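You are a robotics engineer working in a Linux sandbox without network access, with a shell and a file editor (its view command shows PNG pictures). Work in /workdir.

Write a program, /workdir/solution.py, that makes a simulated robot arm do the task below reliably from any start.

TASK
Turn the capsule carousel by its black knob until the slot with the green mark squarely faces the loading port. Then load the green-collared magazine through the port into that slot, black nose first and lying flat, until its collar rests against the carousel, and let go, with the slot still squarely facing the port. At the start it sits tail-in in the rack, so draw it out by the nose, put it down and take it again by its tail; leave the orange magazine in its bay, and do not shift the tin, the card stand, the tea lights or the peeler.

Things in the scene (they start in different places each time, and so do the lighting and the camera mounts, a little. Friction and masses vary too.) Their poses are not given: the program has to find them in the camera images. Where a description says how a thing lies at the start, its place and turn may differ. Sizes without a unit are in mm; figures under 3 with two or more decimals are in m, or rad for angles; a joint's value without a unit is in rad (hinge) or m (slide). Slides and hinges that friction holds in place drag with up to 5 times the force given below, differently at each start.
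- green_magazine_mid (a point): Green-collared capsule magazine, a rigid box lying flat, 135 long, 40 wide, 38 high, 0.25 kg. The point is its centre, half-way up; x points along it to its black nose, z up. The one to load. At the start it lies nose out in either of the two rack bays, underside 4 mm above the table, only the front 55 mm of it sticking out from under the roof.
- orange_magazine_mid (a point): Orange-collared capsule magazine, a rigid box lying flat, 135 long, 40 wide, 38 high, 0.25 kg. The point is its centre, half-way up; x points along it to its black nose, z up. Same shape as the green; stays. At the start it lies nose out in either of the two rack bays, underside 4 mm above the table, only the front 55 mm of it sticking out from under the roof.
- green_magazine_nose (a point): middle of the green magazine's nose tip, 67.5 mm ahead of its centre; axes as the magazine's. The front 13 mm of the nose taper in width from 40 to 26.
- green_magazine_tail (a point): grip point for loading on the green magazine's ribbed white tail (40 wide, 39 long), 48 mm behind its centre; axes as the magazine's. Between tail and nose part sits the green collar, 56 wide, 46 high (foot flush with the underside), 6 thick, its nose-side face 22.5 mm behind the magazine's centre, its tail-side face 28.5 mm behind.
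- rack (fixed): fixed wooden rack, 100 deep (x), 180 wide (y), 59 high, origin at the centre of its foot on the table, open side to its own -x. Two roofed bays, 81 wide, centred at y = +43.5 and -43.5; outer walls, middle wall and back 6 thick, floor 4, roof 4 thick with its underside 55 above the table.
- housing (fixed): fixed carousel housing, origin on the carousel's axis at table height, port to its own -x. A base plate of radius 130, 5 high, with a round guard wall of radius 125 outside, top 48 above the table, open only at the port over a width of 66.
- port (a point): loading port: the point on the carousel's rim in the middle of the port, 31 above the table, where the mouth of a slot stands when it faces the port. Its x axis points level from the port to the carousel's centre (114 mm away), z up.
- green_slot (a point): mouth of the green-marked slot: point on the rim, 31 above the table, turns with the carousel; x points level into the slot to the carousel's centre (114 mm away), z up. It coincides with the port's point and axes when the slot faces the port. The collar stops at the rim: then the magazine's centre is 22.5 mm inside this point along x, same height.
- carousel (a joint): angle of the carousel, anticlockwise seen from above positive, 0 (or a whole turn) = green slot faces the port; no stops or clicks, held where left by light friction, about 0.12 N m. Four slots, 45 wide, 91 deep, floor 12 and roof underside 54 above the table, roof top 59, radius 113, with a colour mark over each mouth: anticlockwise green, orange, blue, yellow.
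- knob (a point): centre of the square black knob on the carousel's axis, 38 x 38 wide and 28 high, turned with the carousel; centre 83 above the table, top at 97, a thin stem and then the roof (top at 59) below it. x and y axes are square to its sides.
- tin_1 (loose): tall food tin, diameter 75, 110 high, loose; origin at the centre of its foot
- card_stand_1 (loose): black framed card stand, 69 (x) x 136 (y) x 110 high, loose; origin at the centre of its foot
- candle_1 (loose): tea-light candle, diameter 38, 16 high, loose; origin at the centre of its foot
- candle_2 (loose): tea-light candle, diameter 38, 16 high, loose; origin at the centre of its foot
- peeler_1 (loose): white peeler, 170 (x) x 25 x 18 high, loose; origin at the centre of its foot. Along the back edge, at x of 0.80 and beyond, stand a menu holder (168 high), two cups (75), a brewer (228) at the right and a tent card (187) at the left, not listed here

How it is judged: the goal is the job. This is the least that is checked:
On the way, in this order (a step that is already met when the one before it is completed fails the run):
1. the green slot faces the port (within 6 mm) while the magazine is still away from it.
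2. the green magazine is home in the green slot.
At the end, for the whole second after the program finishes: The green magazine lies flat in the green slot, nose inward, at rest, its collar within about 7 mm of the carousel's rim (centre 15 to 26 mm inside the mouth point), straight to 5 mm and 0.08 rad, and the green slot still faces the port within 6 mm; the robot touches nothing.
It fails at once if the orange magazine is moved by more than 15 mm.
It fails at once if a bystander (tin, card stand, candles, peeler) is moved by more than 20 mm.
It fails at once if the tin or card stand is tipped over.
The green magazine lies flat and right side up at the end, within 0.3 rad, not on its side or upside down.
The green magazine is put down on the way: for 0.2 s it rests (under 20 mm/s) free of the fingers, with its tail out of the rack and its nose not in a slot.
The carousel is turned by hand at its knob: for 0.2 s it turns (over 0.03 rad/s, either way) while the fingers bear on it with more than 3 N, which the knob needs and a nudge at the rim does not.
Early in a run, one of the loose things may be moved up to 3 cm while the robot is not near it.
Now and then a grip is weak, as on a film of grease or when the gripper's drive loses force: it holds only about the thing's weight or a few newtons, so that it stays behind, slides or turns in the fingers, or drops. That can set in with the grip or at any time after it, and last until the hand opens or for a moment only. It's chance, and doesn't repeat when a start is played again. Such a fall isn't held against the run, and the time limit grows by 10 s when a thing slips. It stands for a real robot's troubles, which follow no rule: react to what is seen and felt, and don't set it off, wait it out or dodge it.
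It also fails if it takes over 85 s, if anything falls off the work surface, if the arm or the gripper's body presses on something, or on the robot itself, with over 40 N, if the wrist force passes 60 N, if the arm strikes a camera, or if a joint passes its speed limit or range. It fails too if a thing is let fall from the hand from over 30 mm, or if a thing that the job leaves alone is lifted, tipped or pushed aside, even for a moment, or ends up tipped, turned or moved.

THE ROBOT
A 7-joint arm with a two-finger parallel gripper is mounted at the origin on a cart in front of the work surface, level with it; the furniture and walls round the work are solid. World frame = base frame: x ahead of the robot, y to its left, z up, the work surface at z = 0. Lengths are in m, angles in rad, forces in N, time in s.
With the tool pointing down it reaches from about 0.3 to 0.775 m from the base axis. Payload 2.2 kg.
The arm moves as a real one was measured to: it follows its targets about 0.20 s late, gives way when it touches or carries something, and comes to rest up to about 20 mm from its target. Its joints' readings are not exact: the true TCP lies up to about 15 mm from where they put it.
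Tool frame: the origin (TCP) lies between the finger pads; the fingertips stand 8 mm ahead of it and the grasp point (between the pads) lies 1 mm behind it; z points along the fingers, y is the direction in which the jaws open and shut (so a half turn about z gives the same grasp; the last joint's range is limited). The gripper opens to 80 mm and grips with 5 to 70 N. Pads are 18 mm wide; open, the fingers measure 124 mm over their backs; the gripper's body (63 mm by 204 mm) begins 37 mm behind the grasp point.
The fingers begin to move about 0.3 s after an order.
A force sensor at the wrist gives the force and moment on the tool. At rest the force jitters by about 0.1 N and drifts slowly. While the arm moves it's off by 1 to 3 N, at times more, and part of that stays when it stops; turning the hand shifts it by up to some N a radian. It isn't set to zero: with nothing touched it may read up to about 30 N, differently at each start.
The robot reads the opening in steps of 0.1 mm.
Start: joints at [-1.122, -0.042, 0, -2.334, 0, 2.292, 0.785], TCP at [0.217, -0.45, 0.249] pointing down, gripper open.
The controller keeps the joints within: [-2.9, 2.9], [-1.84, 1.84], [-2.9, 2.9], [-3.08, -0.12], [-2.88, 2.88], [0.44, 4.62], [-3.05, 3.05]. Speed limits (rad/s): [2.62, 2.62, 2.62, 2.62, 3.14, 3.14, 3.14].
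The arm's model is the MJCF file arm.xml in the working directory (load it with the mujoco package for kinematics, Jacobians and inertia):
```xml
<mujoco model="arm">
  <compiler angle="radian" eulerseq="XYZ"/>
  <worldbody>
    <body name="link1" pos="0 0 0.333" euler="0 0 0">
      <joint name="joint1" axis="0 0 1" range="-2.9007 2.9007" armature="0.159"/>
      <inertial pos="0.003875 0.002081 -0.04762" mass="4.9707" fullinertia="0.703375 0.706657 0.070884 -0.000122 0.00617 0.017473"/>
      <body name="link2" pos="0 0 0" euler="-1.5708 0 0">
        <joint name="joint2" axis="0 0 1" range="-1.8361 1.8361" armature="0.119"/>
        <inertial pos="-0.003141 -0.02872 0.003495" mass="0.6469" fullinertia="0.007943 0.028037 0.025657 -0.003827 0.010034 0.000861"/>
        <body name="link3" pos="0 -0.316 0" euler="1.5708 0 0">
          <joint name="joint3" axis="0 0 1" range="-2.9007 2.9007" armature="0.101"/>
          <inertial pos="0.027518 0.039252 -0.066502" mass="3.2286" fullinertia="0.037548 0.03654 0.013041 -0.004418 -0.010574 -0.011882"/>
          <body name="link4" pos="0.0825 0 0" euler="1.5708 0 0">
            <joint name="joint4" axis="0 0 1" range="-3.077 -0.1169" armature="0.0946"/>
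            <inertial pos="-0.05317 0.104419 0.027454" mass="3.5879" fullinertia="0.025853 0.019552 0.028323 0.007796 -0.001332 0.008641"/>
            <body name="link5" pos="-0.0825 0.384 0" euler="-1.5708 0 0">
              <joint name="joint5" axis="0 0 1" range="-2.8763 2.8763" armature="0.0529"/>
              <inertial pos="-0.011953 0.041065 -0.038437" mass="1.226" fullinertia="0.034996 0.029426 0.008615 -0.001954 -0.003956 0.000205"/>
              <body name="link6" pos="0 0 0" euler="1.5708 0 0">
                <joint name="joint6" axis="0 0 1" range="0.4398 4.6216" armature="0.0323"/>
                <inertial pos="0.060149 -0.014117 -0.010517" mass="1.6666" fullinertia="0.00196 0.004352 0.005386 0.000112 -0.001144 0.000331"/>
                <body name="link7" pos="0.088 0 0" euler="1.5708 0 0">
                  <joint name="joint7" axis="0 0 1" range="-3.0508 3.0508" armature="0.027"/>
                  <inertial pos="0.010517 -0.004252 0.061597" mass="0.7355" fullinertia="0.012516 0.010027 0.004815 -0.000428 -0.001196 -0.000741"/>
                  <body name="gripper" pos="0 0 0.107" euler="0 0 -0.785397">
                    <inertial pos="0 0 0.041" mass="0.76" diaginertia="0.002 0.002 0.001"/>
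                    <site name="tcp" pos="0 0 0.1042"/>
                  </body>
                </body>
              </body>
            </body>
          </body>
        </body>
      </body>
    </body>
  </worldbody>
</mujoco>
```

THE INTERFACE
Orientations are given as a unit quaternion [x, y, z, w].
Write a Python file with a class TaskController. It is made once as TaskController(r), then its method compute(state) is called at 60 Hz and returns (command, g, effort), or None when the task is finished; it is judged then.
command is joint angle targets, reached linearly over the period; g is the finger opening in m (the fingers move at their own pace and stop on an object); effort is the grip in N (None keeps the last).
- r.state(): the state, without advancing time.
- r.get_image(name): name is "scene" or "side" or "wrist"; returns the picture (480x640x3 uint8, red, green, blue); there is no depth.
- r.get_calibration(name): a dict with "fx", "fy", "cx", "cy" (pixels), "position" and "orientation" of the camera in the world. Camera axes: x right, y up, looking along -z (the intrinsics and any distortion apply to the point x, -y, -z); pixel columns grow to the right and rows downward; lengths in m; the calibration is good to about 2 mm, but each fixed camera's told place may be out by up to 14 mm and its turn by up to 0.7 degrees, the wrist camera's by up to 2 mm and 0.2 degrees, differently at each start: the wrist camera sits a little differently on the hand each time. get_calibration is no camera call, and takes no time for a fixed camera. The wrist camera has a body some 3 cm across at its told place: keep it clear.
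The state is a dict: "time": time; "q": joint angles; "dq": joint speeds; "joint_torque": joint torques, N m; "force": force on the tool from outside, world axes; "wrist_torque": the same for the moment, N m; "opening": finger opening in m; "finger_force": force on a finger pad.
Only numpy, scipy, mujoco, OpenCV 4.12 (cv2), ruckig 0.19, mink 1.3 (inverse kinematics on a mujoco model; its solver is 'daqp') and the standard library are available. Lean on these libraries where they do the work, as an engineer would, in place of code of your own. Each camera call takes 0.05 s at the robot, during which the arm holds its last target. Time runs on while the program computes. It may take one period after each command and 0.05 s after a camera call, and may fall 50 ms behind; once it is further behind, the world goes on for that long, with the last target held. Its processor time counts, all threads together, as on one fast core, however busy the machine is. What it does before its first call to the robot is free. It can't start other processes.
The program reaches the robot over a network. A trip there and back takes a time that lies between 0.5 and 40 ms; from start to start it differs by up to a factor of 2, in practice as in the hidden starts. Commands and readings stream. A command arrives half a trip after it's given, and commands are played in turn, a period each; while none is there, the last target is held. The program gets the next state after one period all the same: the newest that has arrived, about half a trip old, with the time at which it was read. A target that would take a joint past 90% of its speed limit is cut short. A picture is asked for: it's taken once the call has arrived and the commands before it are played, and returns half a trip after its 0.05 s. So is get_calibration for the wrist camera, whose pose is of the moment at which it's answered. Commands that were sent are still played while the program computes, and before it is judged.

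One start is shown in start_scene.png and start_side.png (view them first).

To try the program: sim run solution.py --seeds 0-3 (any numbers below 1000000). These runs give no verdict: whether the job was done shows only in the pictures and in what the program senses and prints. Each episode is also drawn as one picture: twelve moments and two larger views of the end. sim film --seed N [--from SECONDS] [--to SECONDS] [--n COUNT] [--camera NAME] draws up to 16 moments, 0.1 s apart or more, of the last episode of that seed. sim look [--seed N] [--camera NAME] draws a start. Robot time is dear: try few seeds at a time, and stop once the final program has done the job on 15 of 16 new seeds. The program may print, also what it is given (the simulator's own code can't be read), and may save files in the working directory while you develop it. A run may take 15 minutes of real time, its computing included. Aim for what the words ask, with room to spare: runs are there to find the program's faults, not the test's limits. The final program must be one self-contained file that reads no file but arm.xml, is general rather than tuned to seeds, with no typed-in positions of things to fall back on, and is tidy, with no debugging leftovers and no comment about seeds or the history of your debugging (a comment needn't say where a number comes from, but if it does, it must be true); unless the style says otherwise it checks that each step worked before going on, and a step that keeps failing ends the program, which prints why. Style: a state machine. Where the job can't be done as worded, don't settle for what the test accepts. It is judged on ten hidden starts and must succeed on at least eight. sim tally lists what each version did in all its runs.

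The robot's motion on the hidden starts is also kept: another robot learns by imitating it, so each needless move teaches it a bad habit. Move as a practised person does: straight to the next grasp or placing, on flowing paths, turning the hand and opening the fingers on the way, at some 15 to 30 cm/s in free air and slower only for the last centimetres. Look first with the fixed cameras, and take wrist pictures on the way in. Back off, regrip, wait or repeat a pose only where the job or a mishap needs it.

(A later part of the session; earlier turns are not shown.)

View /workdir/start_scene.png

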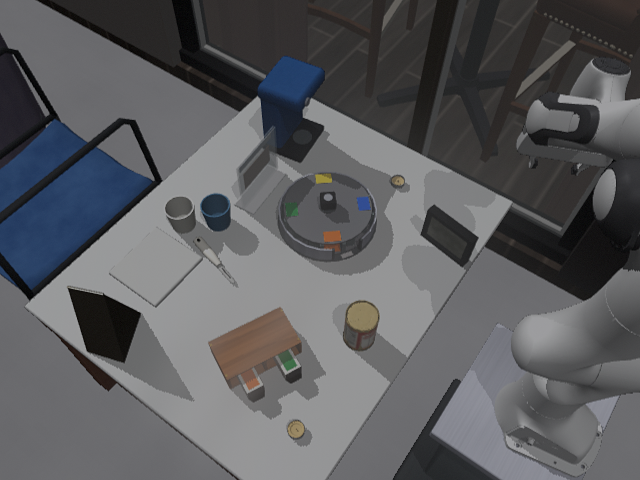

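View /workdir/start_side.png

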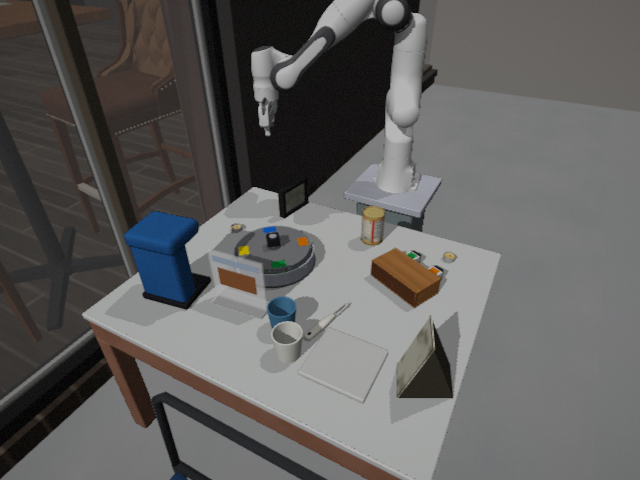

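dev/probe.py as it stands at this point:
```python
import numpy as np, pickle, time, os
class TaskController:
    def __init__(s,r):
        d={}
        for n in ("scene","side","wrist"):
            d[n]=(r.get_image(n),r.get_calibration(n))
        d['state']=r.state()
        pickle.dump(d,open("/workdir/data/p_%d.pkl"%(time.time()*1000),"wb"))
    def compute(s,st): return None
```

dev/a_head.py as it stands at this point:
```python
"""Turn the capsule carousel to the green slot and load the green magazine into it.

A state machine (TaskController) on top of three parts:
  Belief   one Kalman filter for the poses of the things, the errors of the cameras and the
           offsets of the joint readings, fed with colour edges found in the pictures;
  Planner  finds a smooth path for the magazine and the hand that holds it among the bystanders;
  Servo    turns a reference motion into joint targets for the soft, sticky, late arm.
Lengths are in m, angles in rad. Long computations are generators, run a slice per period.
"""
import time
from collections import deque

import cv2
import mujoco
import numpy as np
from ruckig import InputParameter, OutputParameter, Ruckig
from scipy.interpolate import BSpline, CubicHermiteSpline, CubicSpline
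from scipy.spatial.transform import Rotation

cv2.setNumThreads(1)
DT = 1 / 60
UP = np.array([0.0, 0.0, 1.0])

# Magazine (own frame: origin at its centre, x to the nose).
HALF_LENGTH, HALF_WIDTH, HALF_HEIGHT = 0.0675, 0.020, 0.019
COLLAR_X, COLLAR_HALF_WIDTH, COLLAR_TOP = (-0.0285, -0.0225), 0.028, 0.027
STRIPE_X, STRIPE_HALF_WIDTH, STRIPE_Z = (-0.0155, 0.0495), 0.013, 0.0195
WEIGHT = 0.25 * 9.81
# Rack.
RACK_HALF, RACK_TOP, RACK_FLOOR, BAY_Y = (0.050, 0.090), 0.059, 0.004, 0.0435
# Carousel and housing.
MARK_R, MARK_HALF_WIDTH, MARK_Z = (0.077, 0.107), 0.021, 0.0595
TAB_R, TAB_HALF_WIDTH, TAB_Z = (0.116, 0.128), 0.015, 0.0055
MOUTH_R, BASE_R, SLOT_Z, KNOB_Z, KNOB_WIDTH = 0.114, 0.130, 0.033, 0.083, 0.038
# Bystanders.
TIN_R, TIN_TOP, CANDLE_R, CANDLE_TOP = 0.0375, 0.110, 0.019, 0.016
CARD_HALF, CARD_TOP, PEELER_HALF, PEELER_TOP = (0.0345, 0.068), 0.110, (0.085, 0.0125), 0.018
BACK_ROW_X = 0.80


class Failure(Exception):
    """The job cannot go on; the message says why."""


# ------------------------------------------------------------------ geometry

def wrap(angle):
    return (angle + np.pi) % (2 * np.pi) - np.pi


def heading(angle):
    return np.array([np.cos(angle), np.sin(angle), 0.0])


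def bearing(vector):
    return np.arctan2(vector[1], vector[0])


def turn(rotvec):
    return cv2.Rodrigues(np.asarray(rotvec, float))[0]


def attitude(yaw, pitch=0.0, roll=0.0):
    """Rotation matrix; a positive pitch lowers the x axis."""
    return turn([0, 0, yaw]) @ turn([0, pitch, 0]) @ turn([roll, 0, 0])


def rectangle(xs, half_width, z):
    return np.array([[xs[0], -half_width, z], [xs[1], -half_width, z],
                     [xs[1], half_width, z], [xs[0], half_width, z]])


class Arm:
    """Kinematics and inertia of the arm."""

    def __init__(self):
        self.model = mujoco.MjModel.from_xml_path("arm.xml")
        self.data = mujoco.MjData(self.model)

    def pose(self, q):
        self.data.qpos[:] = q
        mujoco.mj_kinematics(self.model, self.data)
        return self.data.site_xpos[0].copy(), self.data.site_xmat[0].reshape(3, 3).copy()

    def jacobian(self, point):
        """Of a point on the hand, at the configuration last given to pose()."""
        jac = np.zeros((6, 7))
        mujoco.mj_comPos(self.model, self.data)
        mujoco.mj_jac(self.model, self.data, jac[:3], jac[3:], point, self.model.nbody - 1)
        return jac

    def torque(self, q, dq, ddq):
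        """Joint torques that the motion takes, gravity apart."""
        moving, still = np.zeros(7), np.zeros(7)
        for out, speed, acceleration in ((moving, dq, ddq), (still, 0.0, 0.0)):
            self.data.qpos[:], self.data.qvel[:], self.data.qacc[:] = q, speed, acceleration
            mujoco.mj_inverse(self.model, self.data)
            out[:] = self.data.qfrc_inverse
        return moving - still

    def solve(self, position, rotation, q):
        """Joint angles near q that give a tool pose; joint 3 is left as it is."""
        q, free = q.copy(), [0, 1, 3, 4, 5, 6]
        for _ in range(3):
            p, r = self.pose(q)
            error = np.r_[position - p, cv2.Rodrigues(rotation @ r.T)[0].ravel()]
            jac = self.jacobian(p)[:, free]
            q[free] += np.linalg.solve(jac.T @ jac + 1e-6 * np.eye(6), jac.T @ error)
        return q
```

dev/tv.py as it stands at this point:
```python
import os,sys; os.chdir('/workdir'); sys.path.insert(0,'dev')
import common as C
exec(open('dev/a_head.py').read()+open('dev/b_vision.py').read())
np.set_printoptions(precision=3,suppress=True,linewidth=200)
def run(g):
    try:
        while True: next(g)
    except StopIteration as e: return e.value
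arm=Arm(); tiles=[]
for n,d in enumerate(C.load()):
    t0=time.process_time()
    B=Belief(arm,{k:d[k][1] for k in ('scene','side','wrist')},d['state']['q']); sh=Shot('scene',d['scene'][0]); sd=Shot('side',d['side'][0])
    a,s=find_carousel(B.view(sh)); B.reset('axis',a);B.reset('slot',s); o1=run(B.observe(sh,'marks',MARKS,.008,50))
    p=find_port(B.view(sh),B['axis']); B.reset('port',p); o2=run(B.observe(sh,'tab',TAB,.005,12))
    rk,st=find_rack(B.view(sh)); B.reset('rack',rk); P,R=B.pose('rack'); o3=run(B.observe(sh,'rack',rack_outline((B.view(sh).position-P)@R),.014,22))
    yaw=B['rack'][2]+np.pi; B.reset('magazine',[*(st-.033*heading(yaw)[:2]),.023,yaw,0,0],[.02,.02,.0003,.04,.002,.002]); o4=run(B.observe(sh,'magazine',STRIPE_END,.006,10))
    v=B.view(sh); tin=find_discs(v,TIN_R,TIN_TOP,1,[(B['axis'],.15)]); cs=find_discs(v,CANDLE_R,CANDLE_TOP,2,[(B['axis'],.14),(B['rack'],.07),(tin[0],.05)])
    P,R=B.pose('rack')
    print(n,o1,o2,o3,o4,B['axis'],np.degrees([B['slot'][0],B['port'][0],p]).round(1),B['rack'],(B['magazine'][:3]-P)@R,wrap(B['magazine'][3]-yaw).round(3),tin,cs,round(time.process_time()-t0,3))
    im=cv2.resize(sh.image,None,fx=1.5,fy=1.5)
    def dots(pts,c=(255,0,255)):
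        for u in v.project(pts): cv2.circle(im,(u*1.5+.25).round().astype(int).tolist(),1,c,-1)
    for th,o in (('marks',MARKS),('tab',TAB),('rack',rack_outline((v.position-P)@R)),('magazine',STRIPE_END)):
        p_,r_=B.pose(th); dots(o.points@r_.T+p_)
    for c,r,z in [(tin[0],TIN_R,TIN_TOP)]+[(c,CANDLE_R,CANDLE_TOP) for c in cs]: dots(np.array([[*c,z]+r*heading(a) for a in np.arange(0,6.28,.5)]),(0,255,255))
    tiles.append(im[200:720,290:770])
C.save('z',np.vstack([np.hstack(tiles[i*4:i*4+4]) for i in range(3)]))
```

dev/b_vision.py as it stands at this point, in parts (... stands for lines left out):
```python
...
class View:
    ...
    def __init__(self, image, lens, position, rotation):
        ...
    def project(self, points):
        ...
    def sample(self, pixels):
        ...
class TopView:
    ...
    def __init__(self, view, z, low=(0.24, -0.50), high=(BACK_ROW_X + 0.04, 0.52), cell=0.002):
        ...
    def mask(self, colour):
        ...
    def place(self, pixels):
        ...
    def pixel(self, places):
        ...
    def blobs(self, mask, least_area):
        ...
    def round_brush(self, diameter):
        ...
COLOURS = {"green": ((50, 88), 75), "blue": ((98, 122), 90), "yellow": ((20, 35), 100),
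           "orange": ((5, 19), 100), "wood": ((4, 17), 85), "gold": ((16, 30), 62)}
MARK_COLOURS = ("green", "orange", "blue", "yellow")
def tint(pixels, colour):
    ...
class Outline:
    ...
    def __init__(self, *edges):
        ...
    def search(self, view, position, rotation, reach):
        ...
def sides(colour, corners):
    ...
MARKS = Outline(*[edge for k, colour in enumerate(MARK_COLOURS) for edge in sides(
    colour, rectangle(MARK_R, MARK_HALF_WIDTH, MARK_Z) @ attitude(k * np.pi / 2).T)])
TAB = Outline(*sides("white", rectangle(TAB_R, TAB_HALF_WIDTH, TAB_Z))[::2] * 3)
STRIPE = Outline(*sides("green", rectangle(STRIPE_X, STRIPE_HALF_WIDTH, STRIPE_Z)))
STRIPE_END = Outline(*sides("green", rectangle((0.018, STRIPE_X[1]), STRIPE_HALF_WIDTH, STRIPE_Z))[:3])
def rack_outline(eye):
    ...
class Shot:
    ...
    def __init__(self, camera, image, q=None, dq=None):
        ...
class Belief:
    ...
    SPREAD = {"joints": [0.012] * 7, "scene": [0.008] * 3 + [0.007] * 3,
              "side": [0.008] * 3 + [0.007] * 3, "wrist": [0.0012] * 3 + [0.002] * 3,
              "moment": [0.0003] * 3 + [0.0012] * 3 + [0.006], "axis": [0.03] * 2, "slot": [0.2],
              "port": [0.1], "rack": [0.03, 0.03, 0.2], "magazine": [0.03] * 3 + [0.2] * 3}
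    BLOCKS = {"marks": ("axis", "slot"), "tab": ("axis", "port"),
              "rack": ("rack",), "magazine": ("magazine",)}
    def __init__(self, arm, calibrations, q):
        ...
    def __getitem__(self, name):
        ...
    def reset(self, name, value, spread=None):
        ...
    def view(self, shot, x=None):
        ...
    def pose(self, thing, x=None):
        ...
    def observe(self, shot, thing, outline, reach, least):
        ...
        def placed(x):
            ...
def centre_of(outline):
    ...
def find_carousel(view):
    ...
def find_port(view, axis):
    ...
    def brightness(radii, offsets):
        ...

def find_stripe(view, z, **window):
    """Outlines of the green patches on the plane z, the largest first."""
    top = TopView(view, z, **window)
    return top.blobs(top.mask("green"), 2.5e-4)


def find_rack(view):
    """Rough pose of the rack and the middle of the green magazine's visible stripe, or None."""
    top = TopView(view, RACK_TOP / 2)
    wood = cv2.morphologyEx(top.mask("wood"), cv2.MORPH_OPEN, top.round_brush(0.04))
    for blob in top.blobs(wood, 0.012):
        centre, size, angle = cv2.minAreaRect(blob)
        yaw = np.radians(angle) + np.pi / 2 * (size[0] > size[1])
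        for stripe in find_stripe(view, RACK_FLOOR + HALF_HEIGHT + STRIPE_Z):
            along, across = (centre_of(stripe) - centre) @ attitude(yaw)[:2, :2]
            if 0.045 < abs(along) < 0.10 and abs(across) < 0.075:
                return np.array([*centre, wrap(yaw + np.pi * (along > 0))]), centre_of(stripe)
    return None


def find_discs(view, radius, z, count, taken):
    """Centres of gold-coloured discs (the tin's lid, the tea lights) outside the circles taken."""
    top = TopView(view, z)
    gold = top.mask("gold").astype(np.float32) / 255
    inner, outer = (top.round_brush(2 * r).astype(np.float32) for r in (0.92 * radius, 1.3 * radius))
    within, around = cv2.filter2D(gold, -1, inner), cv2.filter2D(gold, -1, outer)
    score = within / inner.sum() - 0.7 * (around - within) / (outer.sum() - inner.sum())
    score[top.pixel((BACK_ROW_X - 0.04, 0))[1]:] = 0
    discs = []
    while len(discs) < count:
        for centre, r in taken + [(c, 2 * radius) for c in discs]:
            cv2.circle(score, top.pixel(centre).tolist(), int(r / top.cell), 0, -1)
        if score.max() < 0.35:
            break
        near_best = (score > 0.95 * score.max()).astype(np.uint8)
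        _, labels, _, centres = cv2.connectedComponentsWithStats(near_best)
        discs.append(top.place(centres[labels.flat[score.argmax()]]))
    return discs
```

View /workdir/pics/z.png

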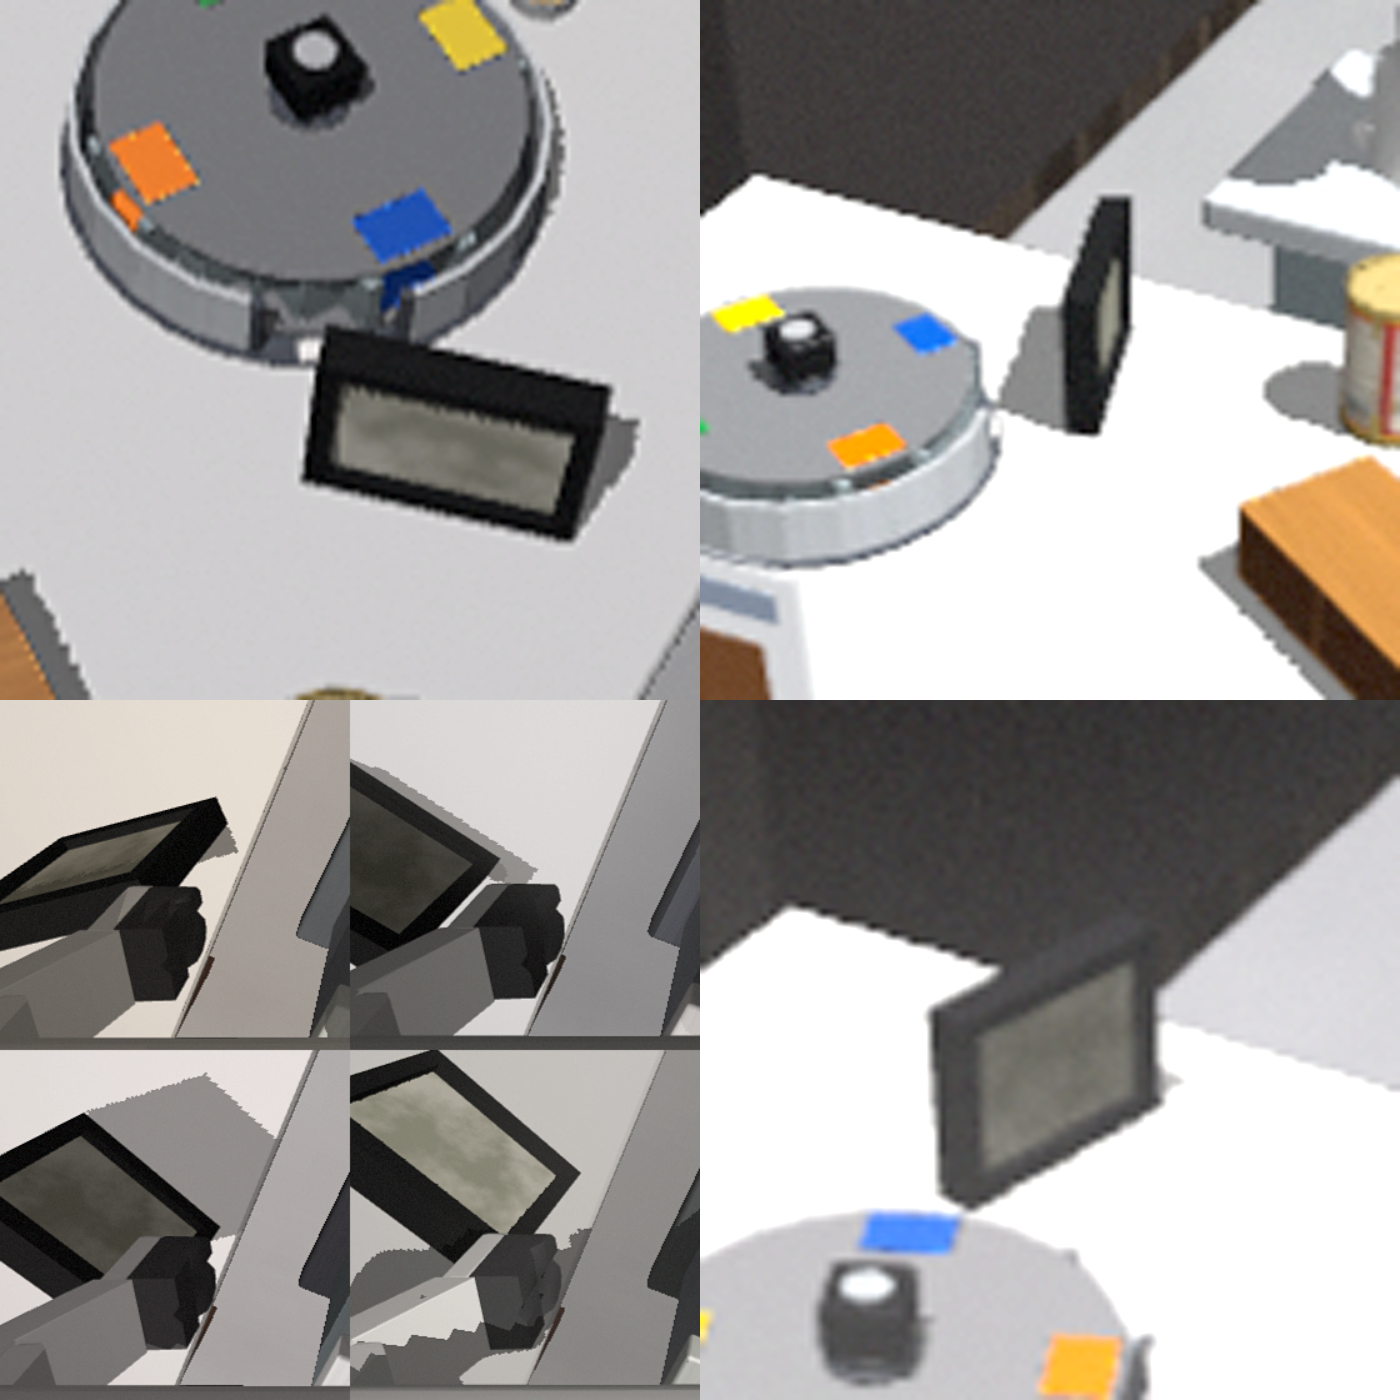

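```bash
cd /workdir; sim run dev/probe.py --seeds 24-63 | tail -1; cd dev; python - <<'E'
s=open('a_head.py').read()
s=s.replace("from scipy.spatial.transform","from scipy.optimize import minimize\nfrom scipy.spatial.transform").replace("(0.0345, 0.068), 0.110","(0.016, 0.068), 0.110")
open('a_head.py','w').write(s)
s=open('b_vision.py').read()
a=s.index("def find_rack"); b=s.index("def find_discs")
s=s[:a]+'''def fit_silhouette(view, blob, half, height):
    """Stands a box so that it covers a patch of the plane half-way up it.

    Returns its x, y, yaw (of its short side, up to a half turn) and how well it covers, 0 to 1."""
    patch = cv2.convexHull(blob)
    corners = np.vstack([rectangle((-half[0], half[0]), half[1], z) for z in (0, height)])

    def misfit(pose):
        rays = corners @ turn([0, 0, pose[2] * 10]).T + (*pose[:2], 0) - view.position
        shadow = view.position + rays * (height / 2 - view.position[2]) / rays[:, 2:]
        shadow = cv2.convexHull(shadow[:, :2].astype(np.float32))
        shared = cv2.intersectConvexConvex(shadow * 1e3, patch * 1e3)[0] * 1e-6
        return -shared / (cv2.contourArea(shadow) + cv2.contourArea(patch) - shared)

    start = min(([*centre_of(patch), yaw / 10] for yaw in np.arange(0, np.pi, 0.2)), key=misfit)
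    fit = minimize(misfit, start, method="Nelder-Mead", options={
        "initial_simplex": np.vstack([start, start + 0.006 * np.eye(3)]), "xatol": 5e-4, "fatol": 2e-3})
    return fit.x * (1, 1, 10), -fit.fun


def find_rack(view):
    """Rough pose of the rack and the middle of the green magazine's visible stripe, or None."""
    top = TopView(view, RACK_TOP / 2)
    wood = cv2.morphologyEx(top.mask("wood"), cv2.MORPH_CLOSE, np.ones((3, 3)))
    wood = cv2.morphologyEx(wood, cv2.MORPH_OPEN, top.round_brush(0.034))
    stripes = find_stripe(view, RACK_FLOOR + HALF_HEIGHT + STRIPE_Z)
    for blob in top.blobs(wood, 0.012):
        pose, _ = fit_silhouette(view, blob, RACK_HALF, RACK_TOP)
        for stripe in stripes:
            along, across = (centre_of(stripe) - pose[:2]) @ attitude(pose[2])[:2, :2]
            if 0.045 < abs(along) < 0.10 and abs(across) < 0.075:
                return np.array([*pose[:2], wrap(pose[2] + np.pi * (along > 0))]), centre_of(stripe)
    return None


def find_card_stand(view):
    """x, y, yaw of the black frame, or None."""
    top = TopView(view, CARD_TOP / 2, high=(BACK_ROW_X - 0.06, 0.52))
    value = top.hsv[..., 2]
    best, best_cover = None, 0.6
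    for share in (0.22, 0.32, 0.42, 0.52):
        dark = (value < share * np.median(value)).astype(np.uint8)
        for blob in top.blobs(cv2.morphologyEx(dark, cv2.MORPH_OPEN, np.ones((3, 3))), 0.003):
            if cv2.contourArea(cv2.convexHull(blob)) < 0.022:
                pose, cover = fit_silhouette(view, blob, CARD_HALF, CARD_TOP)
                if cover > best_cover:
                    best, best_cover = pose, cover
                yield
        if best_cover > 0.88:
            break
    return best


def find_peeler(view, taken):
    """x, y, yaw of the longest thin streak on the table outside the outlines taken, or None."""
    top = TopView(view, PEELER_TOP / 2, low=(0.30, -0.42), high=(BACK_ROW_X + 0.06, 0.42))
    value = np.log(top.hsv[..., 2] + np.float32(10))
    brush = top.round_brush(0.018)
    streak = np.minimum(cv2.morphologyEx(value, cv2.MORPH_CLOSE, brush)
                        - cv2.morphologyEx(value, cv2.MORPH_OPEN, brush), 0.3)
    for outline in taken:
        cv2.fillConvexPoly(streak, cv2.convexHull(top.pixel(outline)), 0)
    streak[top.pixel((BACK_ROW_X + 0.01, 0))[1]:] = 0
    streak = cv2.resize(streak, None, fx=0.5, fy=0.5, interpolation=cv2.INTER_AREA)
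    best, best_score = None, 0.04
    for yaw in np.arange(0, np.pi, np.pi / 16):
        bar, end = np.zeros((49, 49), np.float32), PEELER_HALF[0] / (2 * top.cell) * heading(yaw)[1::-1]
        cv2.line(bar, *(np.rint(24 + side * end).astype(int).tolist() for side in (-1, 1)), 1, 3)
        _, score, _, at = cv2.minMaxLoc(cv2.filter2D(streak, -1, bar / bar.sum(),
                                                     borderType=cv2.BORDER_CONSTANT))
        if score > best_score:
            best, best_score = np.array([*top.place(2 * np.array(at)), yaw]), score
        yield
    return best


'''+s[b:]
open('b_vision.py','w').write(s)
s=open('tv.py').read()
s=s.replace("tiles=[]","tiles=[];L=[]").replace("@R),.014,22","@R),.007,22")
s=s.replace("    P,R=B.pose('rack')\n","""    P,R=B.pose('rack'); card=run(find_card_stand(v))
    def shade(c,yaw,half,h):
        pts=np.vstack([rectangle((-half[0],half[0]),half[1],z) for z in (0,h)])@attitude(yaw).T+(*c[:2],0)-v.position
        return v.position+pts*(.009-v.position[2])/pts[:,2:]
    tk=[np.vstack([shade(B['axis'],a,(.102,.102),.06) for a in np.arange(0,1.5,.2)]),shade(P,B['rack'][2],(.065,.105),.06),shade(P-.08*R[:,0],B['rack'][2],(.04,.08),.05),shade(tin[0],0,(.05,.05),.11),shade(card,card[2],(.03,.08),.11)]+[shade(c,0,(.03,.03),.016) for c in cs]
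    pe=run(find_peeler(v,tk))
    L.append(dict(axis=B['axis'],port=B['port'][0],slot=B['slot'][0],rack=B['rack'],mag=B['magazine'],tin=tin[0],candles=cs,card=card,peeler=pe))
""").replace("tin,cs,round","len(cs),card,pe,round")
s=s.replace("    tiles.append(im[200:720,290:770])","""    for z in (0,.11): dots(rectangle((-.016,.016),.068,z)@attitude(card[2]).T+(*card[:2],0),(255,255,0))
    if pe is not None: dots(np.array([(*pe[:2],.009)+s*heading(pe[2]) for s in np.linspace(-.085,.085,9)]),(255,0,0))
    tiles.append(im[200:720,240:770])""").replace("C.save('z',np.vstack([np.hstack(tiles[i*4:i*4+4]) for i in range(3)]))","C.pickle.dump(L,open('data/layouts.pkl','wb')); k=int(sys.argv[1]); C.save('z',np.vstack([np.hstack(tiles[k+i*4:k+i*4+4]) for i in range(3)]))")
open('tv.py','w').write(s)
E
python tv.py 24 | sed 's/True True True True/ok/'
```

View /workdir/pics/z.png

```text
40 run
0 ok [ 0.659 -0.122] [-76.6 155.6 155. ] [0.515 0.355 0.345] [-0.04   0.045  0.023] -0.002 2 [ 0.366 -0.26   2.383] [0.728 0.092 0.196] 0.108
1 ok [ 0.645 -0.18 ] [ 23.1 122.9 123. ] [0.6   0.277 0.312] [-0.04  -0.043  0.023] 0.005 2 [ 0.38  -0.237  2.33 ] [0.724 0.052 0.   ] 0.101
2 ok [ 0.589 -0.083] [-146.3  143.2  143. ] [0.626 0.212 0.149] [-0.037 -0.041  0.023] -0.003 2 [ 0.358 -0.248  1.854] [0.732 0.084 0.196] 0.105
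3 ok [ 0.566 -0.244] [-30.1 117.  120.5] [ 0.566  0.174 -0.572] [-0.036 -0.043  0.023] -0.001 2 [ 0.408 -0.112  1.857] [0.744 0.108 2.945] 0.105
4 ok [ 0.671 -0.13 ] [-167.1  133.1  133. ] [ 0.588  0.365 -0.061] [-0.036  0.045  0.023] 0.003 2 [ 0.416 -0.263  1.545] [0.732 0.1   0.196] 0.111
5 ok [ 0.665 -0.153] [-28.3 125.9 125.5] [ 0.587  0.227 -0.144] [-0.037  0.046  0.023] 0.001 2 [ 0.412 -0.261  1.405] [0.728 0.068 0.196] 0.114
6 ok [ 0.664 -0.16 ] [ 82. 136. 136.] [0.523 0.369 0.482] [-0.04   0.043  0.023] -0.01 2 [ 0.403 -0.255  2.199] [0.732 0.084 0.196] 0.111
7 ok [ 0.644 -0.123] [-104.9  130.2  130. ] [0.646 0.275 0.418] [-0.038  0.043  0.023] -0.006 2 [ 0.402 -0.238  2.3  ] [0.728 0.164 2.749] 0.114
8 ok [ 0.659 -0.169] [ 23.9 149.5 149.5] [ 0.567  0.347 -0.049] [-0.037 -0.041  0.023] -0.01 2 [ 0.41  -0.233  1.21 ] [0.744 0.072 0.196] 0.101
9 ok [ 0.652 -0.12 ] [ 64.8 150.  150. ] [0.606 0.293 0.042] [-0.038  0.043  0.023] -0.002 2 [ 0.376 -0.278  1.73 ] [0.724 0.088 0.   ] 0.114
10 ok [ 0.667 -0.175] [-51.6 127.3 127. ] [0.607 0.297 0.007] [-0.037 -0.043  0.023] 0.003 2 [ 0.4   -0.223  2.481] [0.732 0.068 0.196] 0.104
11 ok [ 0.617 -0.115] [-151.1  124.2  124.5] [0.521 0.187 0.546] [-0.039 -0.044  0.023] 0.006 2 [ 0.352 -0.265  1.091] [0.728 0.04  0.196] 0.108
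12 ok [ 0.616 -0.058] [-93.2 128.7 128.5] [0.619 0.292 0.305] [-0.038 -0.042  0.023] -0.009 2 [ 0.39  -0.24   1.786] [0.724 0.096 2.749] 0.134
13 ok [ 0.654 -0.126] [-162.4  131.7  131. ] [0.55  0.334 0.475] [-0.038 -0.041  0.023] -0.006 2 [ 0.386 -0.287  1.728] [0.728 0.116 2.945] 0.102
14 ok [ 0.666 -0.158] [  7.3 152.7 152.5] [ 0.522  0.244 -0.369] [-0.036 -0.045  0.023] 0.005 2 [ 0.394 -0.204  1.184] [0.724 0.096 0.   ] 0.106
15 ok [ 0.65  -0.139] [-39.8 123.6 123.5] [0.575 0.186 0.043] [-0.036 -0.045  0.023] 0.005 2 [ 0.403 -0.259  2.315] [0.752 0.128 0.196] 0.105
16 ok [ 0.675 -0.172] [-121.8  135.9  135.5] [ 0.518  0.247 -0.141] [-0.036 -0.042  0.023] -0.011 2 [ 0.397 -0.314  2.436] [0.736 0.124 2.945] 0.101
17 ok [ 0.657 -0.159] [-15.9 134.3 134.5] [ 0.656  0.279 -0.425] [-0.036 -0.042  0.023] -0.008 2 [ 0.423 -0.292  1.775] [0.732 0.096 0.196] 0.116
18 ok [ 0.644 -0.143] [ 66.4 125.  125. ] [0.61  0.354 0.22 ] [-0.04   0.042  0.023] 0.011 2 [ 0.358 -0.229  2.358] [0.724 0.084 0.   ] 0.114
19 ok [ 0.641 -0.115] [-107.1  125.1  125. ] [ 0.632  0.203 -0.222] [-0.035  0.045  0.023] -0.003 2 [ 0.349 -0.26   2.302] [0.736 0.06  0.196] 0.103
20 ok [ 0.635 -0.168] [-66.1 140.2 139.5] [0.516 0.248 0.229] [-0.039  0.045  0.023] -0.008 2 [ 0.358 -0.315  1.073] [0.732 0.036 0.393] 0.105
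21 ok [ 0.66  -0.148] [-22.1 125.5 126. ] [0.529 0.335 0.715] [-0.04  -0.043  0.023] 0.007 2 [ 0.364 -0.29   1.264] [0.724 0.108 0.   ] 0.119
22 ok [ 0.632 -0.178] [-48.2 145.3 145.5] [ 0.571  0.236 -0.421] [-0.038 -0.045  0.023] -0.003 2 [ 0.405 -0.248  2.304] [0.724 0.132 0.   ] 0.114
23 ok [ 0.65  -0.145] [-15.7 126.4 126. ] [ 0.628  0.232 -0.042] [-0.038  0.044  0.023] -0.007 2 [ 0.4   -0.314  1.899] [0.784 0.096 2.945] 0.104
24 ok [ 0.663 -0.163] [ 65. 134. 133.] [ 0.568  0.175 -0.538] [-0.036  0.042  0.023] 0.007 2 [ 0.385 -0.187  1.141] [0.736 0.176 2.553] 0.112
25 ok [ 0.653 -0.165] [ 47.7 147.6 147.5] [0.573 0.325 0.342] [-0.037 -0.045  0.023] 0.009 2 [ 0.365 -0.294  1.854] [0.728 0.124 0.196] 0.105
26 ok [ 0.648 -0.153] [-25.1 140.6 140.5] [ 0.594  0.22  -0.322] [-0.037  0.044  0.023] 0.014 2 [ 0.431 -0.299  2.079] [0.728 0.104 0.196] 0.112
27 ok [ 0.599 -0.25 ] [-178.9  134.9  135. ] [ 0.616  0.208 -0.643] [-0.036 -0.045  0.023] -0.004 2 [ 0.38  -0.312  1.805] [0.724 0.1   0.   ] 0.101
28 ok [ 0.658 -0.117] [-177.3  123.5  123.5] [0.633 0.256 0.195] [-0.04  -0.042  0.023] 0.004 2 [ 0.413 -0.31   2.395] [0.732 0.172 2.749] 0.109
29 ok [ 0.55  -0.126] [ 34.8 142.9 142.5] [0.6   0.211 0.221] [-0.038 -0.044  0.023] 0.005 2 [ 0.542 -0.37   1.402] [0.732 0.196 0.393] 0.106
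30 ok [ 0.633 -0.239] [-148.5  131.7  131.5] [ 0.546  0.164 -0.328] [-0.038  0.044  0.023] 0.004 2 [ 0.375 -0.302  1.348] [0.74  0.064 2.749] 0.107
31 ok [ 0.67  -0.192] [  3.8 139.4 139.5] [ 0.682  0.194 -0.021] [-0.038 -0.045  0.023] 0.002 2 [ 0.412 -0.288  2.34 ] [0.772 0.004 1.374] 0.118
32 ok [ 0.589 -0.032] [  0.6 134.2 134. ] [0.581 0.336 0.544] [-0.038  0.043  0.023] 0.004 2 [ 0.384 -0.274  2.03 ] [0.724 0.12  2.945] 0.109
33 ok [ 0.636 -0.163] [-28.1 131.1 131.5] [ 0.515  0.243 -0.433] [-0.038  0.043  0.023] -0.012 2 [ 0.361 -0.333  2.408] [0.724 0.112 0.   ] 0.112
34 ok [ 0.602 -0.258] [-133.6  155.6  155.5] [0.623 0.183 0.1  ] [-0.038 -0.045  0.023] 0.011 2 [ 0.373 -0.382  1.007] [0.724 0.056 0.   ] 0.098
35 ok [ 0.529 -0.048] [-41.1 145.8 145.5] [ 0.607  0.331 -0.206] [-0.039 -0.042  0.023] 0.01 2 [ 0.41  -0.235  1.007] [0.728 0.12  0.196] 0.11
36 ok [ 0.66  -0.142] [-83.5 146.8 146.5] [0.521 0.297 0.143] [-0.039 -0.042  0.023] -0.006 2 [ 0.369 -0.323  1.652] [0.736 0.084 2.553] 0.128
37 ok [ 0.543 -0.246] [  2.  136.3 136.5] [ 0.603  0.302 -0.067] [-0.039  0.042  0.023] 0.001 2 [ 0.345 -0.328  1.031] [0.724 0.108 2.749] 0.1
38 ok [ 0.642 -0.184] [ 76.1 144.8 144.5] [ 0.539  0.269 -0.26 ] [-0.038  0.042  0.023] 0.006 2 [ 0.349 -0.281  1.288] [0.724 0.1   0.   ] 0.103
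39 ok [ 0.657 -0.153] [-28.5 132.9 133. ] [0.549 0.341 0.678] [-0.039 -0.044  0.023] -0.006 2 [ 0.429 -0.277  1.913] [0.728 0.04  0.393] 0.118
40 ok [ 0.667 -0.129] [ -7.5 124.6 124.5] [ 0.613  0.248 -0.309] [-0.037  0.042  0.023] 0.001 2 [ 0.412 -0.262  1.74 ] [0.744 0.128 2.749] 0.102
41 ok [ 0.663 -0.136] [ 60.5 151.1 151. ] [0.59  0.279 0.181] [-0.038 -0.043  0.023] -0.0 2 [ 0.385 -0.241  1.683] [0.728 0.032 0.196] 0.131
42 ok [ 0.658 -0.19 ] [ -8.  151.7 151.5] [ 0.641  0.209 -0.158] [-0.039 -0.044  0.023] -0.007 2 [ 0.377 -0.233  1.954] [0.72  0.056 0.196] 0.106
43 ok [ 0.666 -0.163] [-142.7  147.   146. ] [ 0.628  0.258 -0.073] [-0.038  0.043  0.023] 0.005 2 [ 0.415 -0.308  2.304] [0.788 0.124 2.945] 0.102
44 ok [ 0.646 -0.18 ] [-115.4  156.1  156. ] [0.613 0.256 0.263] [-0.038  0.045  0.023] 0.008 2 [ 0.425 -0.272  2.666] [0.728 0.108 2.749] 0.109
45 ok [ 0.653 -0.142] [-28.5 151.2 151. ] [ 0.645  0.231 -0.243] [-0.037  0.044  0.023] 0.005 2 [ 0.396 -0.312  1.589] [0.788 0.192 2.945] 0.122
46 ok [ 0.665 -0.196] [ 76.  144.3 144. ] [ 0.6    0.286 -0.199] [-0.039 -0.044  0.023] 0.004 2 [ 0.379 -0.221  2.448] [0.732 0.056 0.196] 0.12
47 ok [ 0.665 -0.135] [ 67.2 126.5 126.5] [ 0.655  0.2   -0.472] [-0.036 -0.043  0.023] -0.002 2 [ 0.455 -0.228  2.166] [0.724 0.08  0.196] 0.122
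48 ok [ 0.654 -0.158] [  4.7 147.3 147. ] [ 0.558  0.241 -0.222] [-0.038 -0.045  0.023] 0.004 2 [ 0.391 -0.324  1.706] [0.74  0.056 0.196] 0.114
49 ok [ 0.647 -0.138] [  3.2 144.9 144.5] [0.622 0.337 0.347] [-0.037 -0.042  0.023] -0.003 2 [ 0.386 -0.241  1.377] [0.724 0.12  0.   ] 0.114
50 ok [ 0.658 -0.122] [-95.5 156.5 156.5] [0.625 0.249 0.161] [-0.038  0.046  0.023] -0.002 2 [ 0.376 -0.269  1.887] [0.724 0.088 0.   ] 0.102
51 ok [ 0.66 -0.18] [ 23.5 130.5 130. ] [ 0.595  0.181 -0.343] [-0.037  0.046  0.023] -0.006 2 [ 0.379 -0.299  1.728] [0.724 0.116 0.   ] 0.104
52 ok [ 0.648 -0.145] [-46.6 122.4 122. ] [0.615 0.338 0.332] [-0.036  0.046  0.023] -0.008 2 [ 0.418 -0.241  1.776] [0.728 0.084 2.945] 0.106
53 ok [ 0.619 -0.036] [-131.6  155.   155. ] [0.627 0.247 0.207] [-0.037  0.043  0.023] 0.002 2 [ 0.396 -0.251  1.808] [0.736 0.132 0.393] 0.116
54 ok [ 0.606 -0.169] [-149.5  142.5  142.5] [ 0.683  0.205 -0.249] [-0.039 -0.042  0.023] -0.004 2 [ 0.384 -0.247  1.084] [0.712 0.064 0.   ] 0.111
55 ok [ 0.673 -0.125] [-53.  131.5 130. ] [0.564 0.315 0.255] [-0.038  0.043  0.023] -0.009 2 [ 0.377 -0.281  2.205] [0.728 0.052 0.196] 0.116
56 ok [ 0.639 -0.168] [-76.4 134.1 134. ] [0.519 0.236 0.   ] [-0.038  0.042  0.023] 0.01 2 [ 0.351 -0.219  1.99 ] [0.72  0.092 2.945] 0.106
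57 ok [ 0.671 -0.194] [-23.3 147.5 147.5] [0.631 0.294 0.155] [-0.039  0.041  0.023] 0.006 2 [ 0.422 -0.245  2.636] [0.724 0.104 0.196] 0.109
58 ok [ 0.633 -0.133] [ 38.6 130.1 129.5] [0.504 0.195 0.332] [-0.038 -0.045  0.023] 0.008 2 [ 0.38  -0.291  1.824] [0.724 0.116 0.   ] 0.105
59 ok [ 0.647 -0.134] [-129.2  136.1  135.5] [0.638 0.32  0.089] [-0.038 -0.042  0.023] -0.009 2 [ 0.338 -0.26   2.476] [0.724 0.108 0.   ] 0.107
60 ok [ 0.602 -0.125] [ 70.  157.1 157. ] [ 0.542  0.223 -0.088] [-0.036 -0.043  0.023] 0.0 2 [ 0.379 -0.262  1.713] [0.732 0.124 2.553] 0.122
61 ok [ 0.64  -0.137] [-53.2 146.8 146.5] [ 0.685  0.23  -0.039] [-0.038  0.044  0.023] 0.005 2 [ 0.367 -0.213  1.73 ] [0.736 0.1   0.196] 0.118
62 ok [ 0.663 -0.139] [  1.3 132.9 132.5] [0.64  0.256 0.428] [-0.039  0.046  0.023] -0.003 2 [ 0.405 -0.25   2.245] [0.736 0.132 2.945] 0.109
63 ok [ 0.65  -0.126] [-121.7  139.6  139.5] [ 0.596  0.227 -0.44 ] [-0.038 -0.044  0.023] -0.004 2 [ 0.418 -0.241  2.393] [0.744 0.124 2.945] 0.109
```

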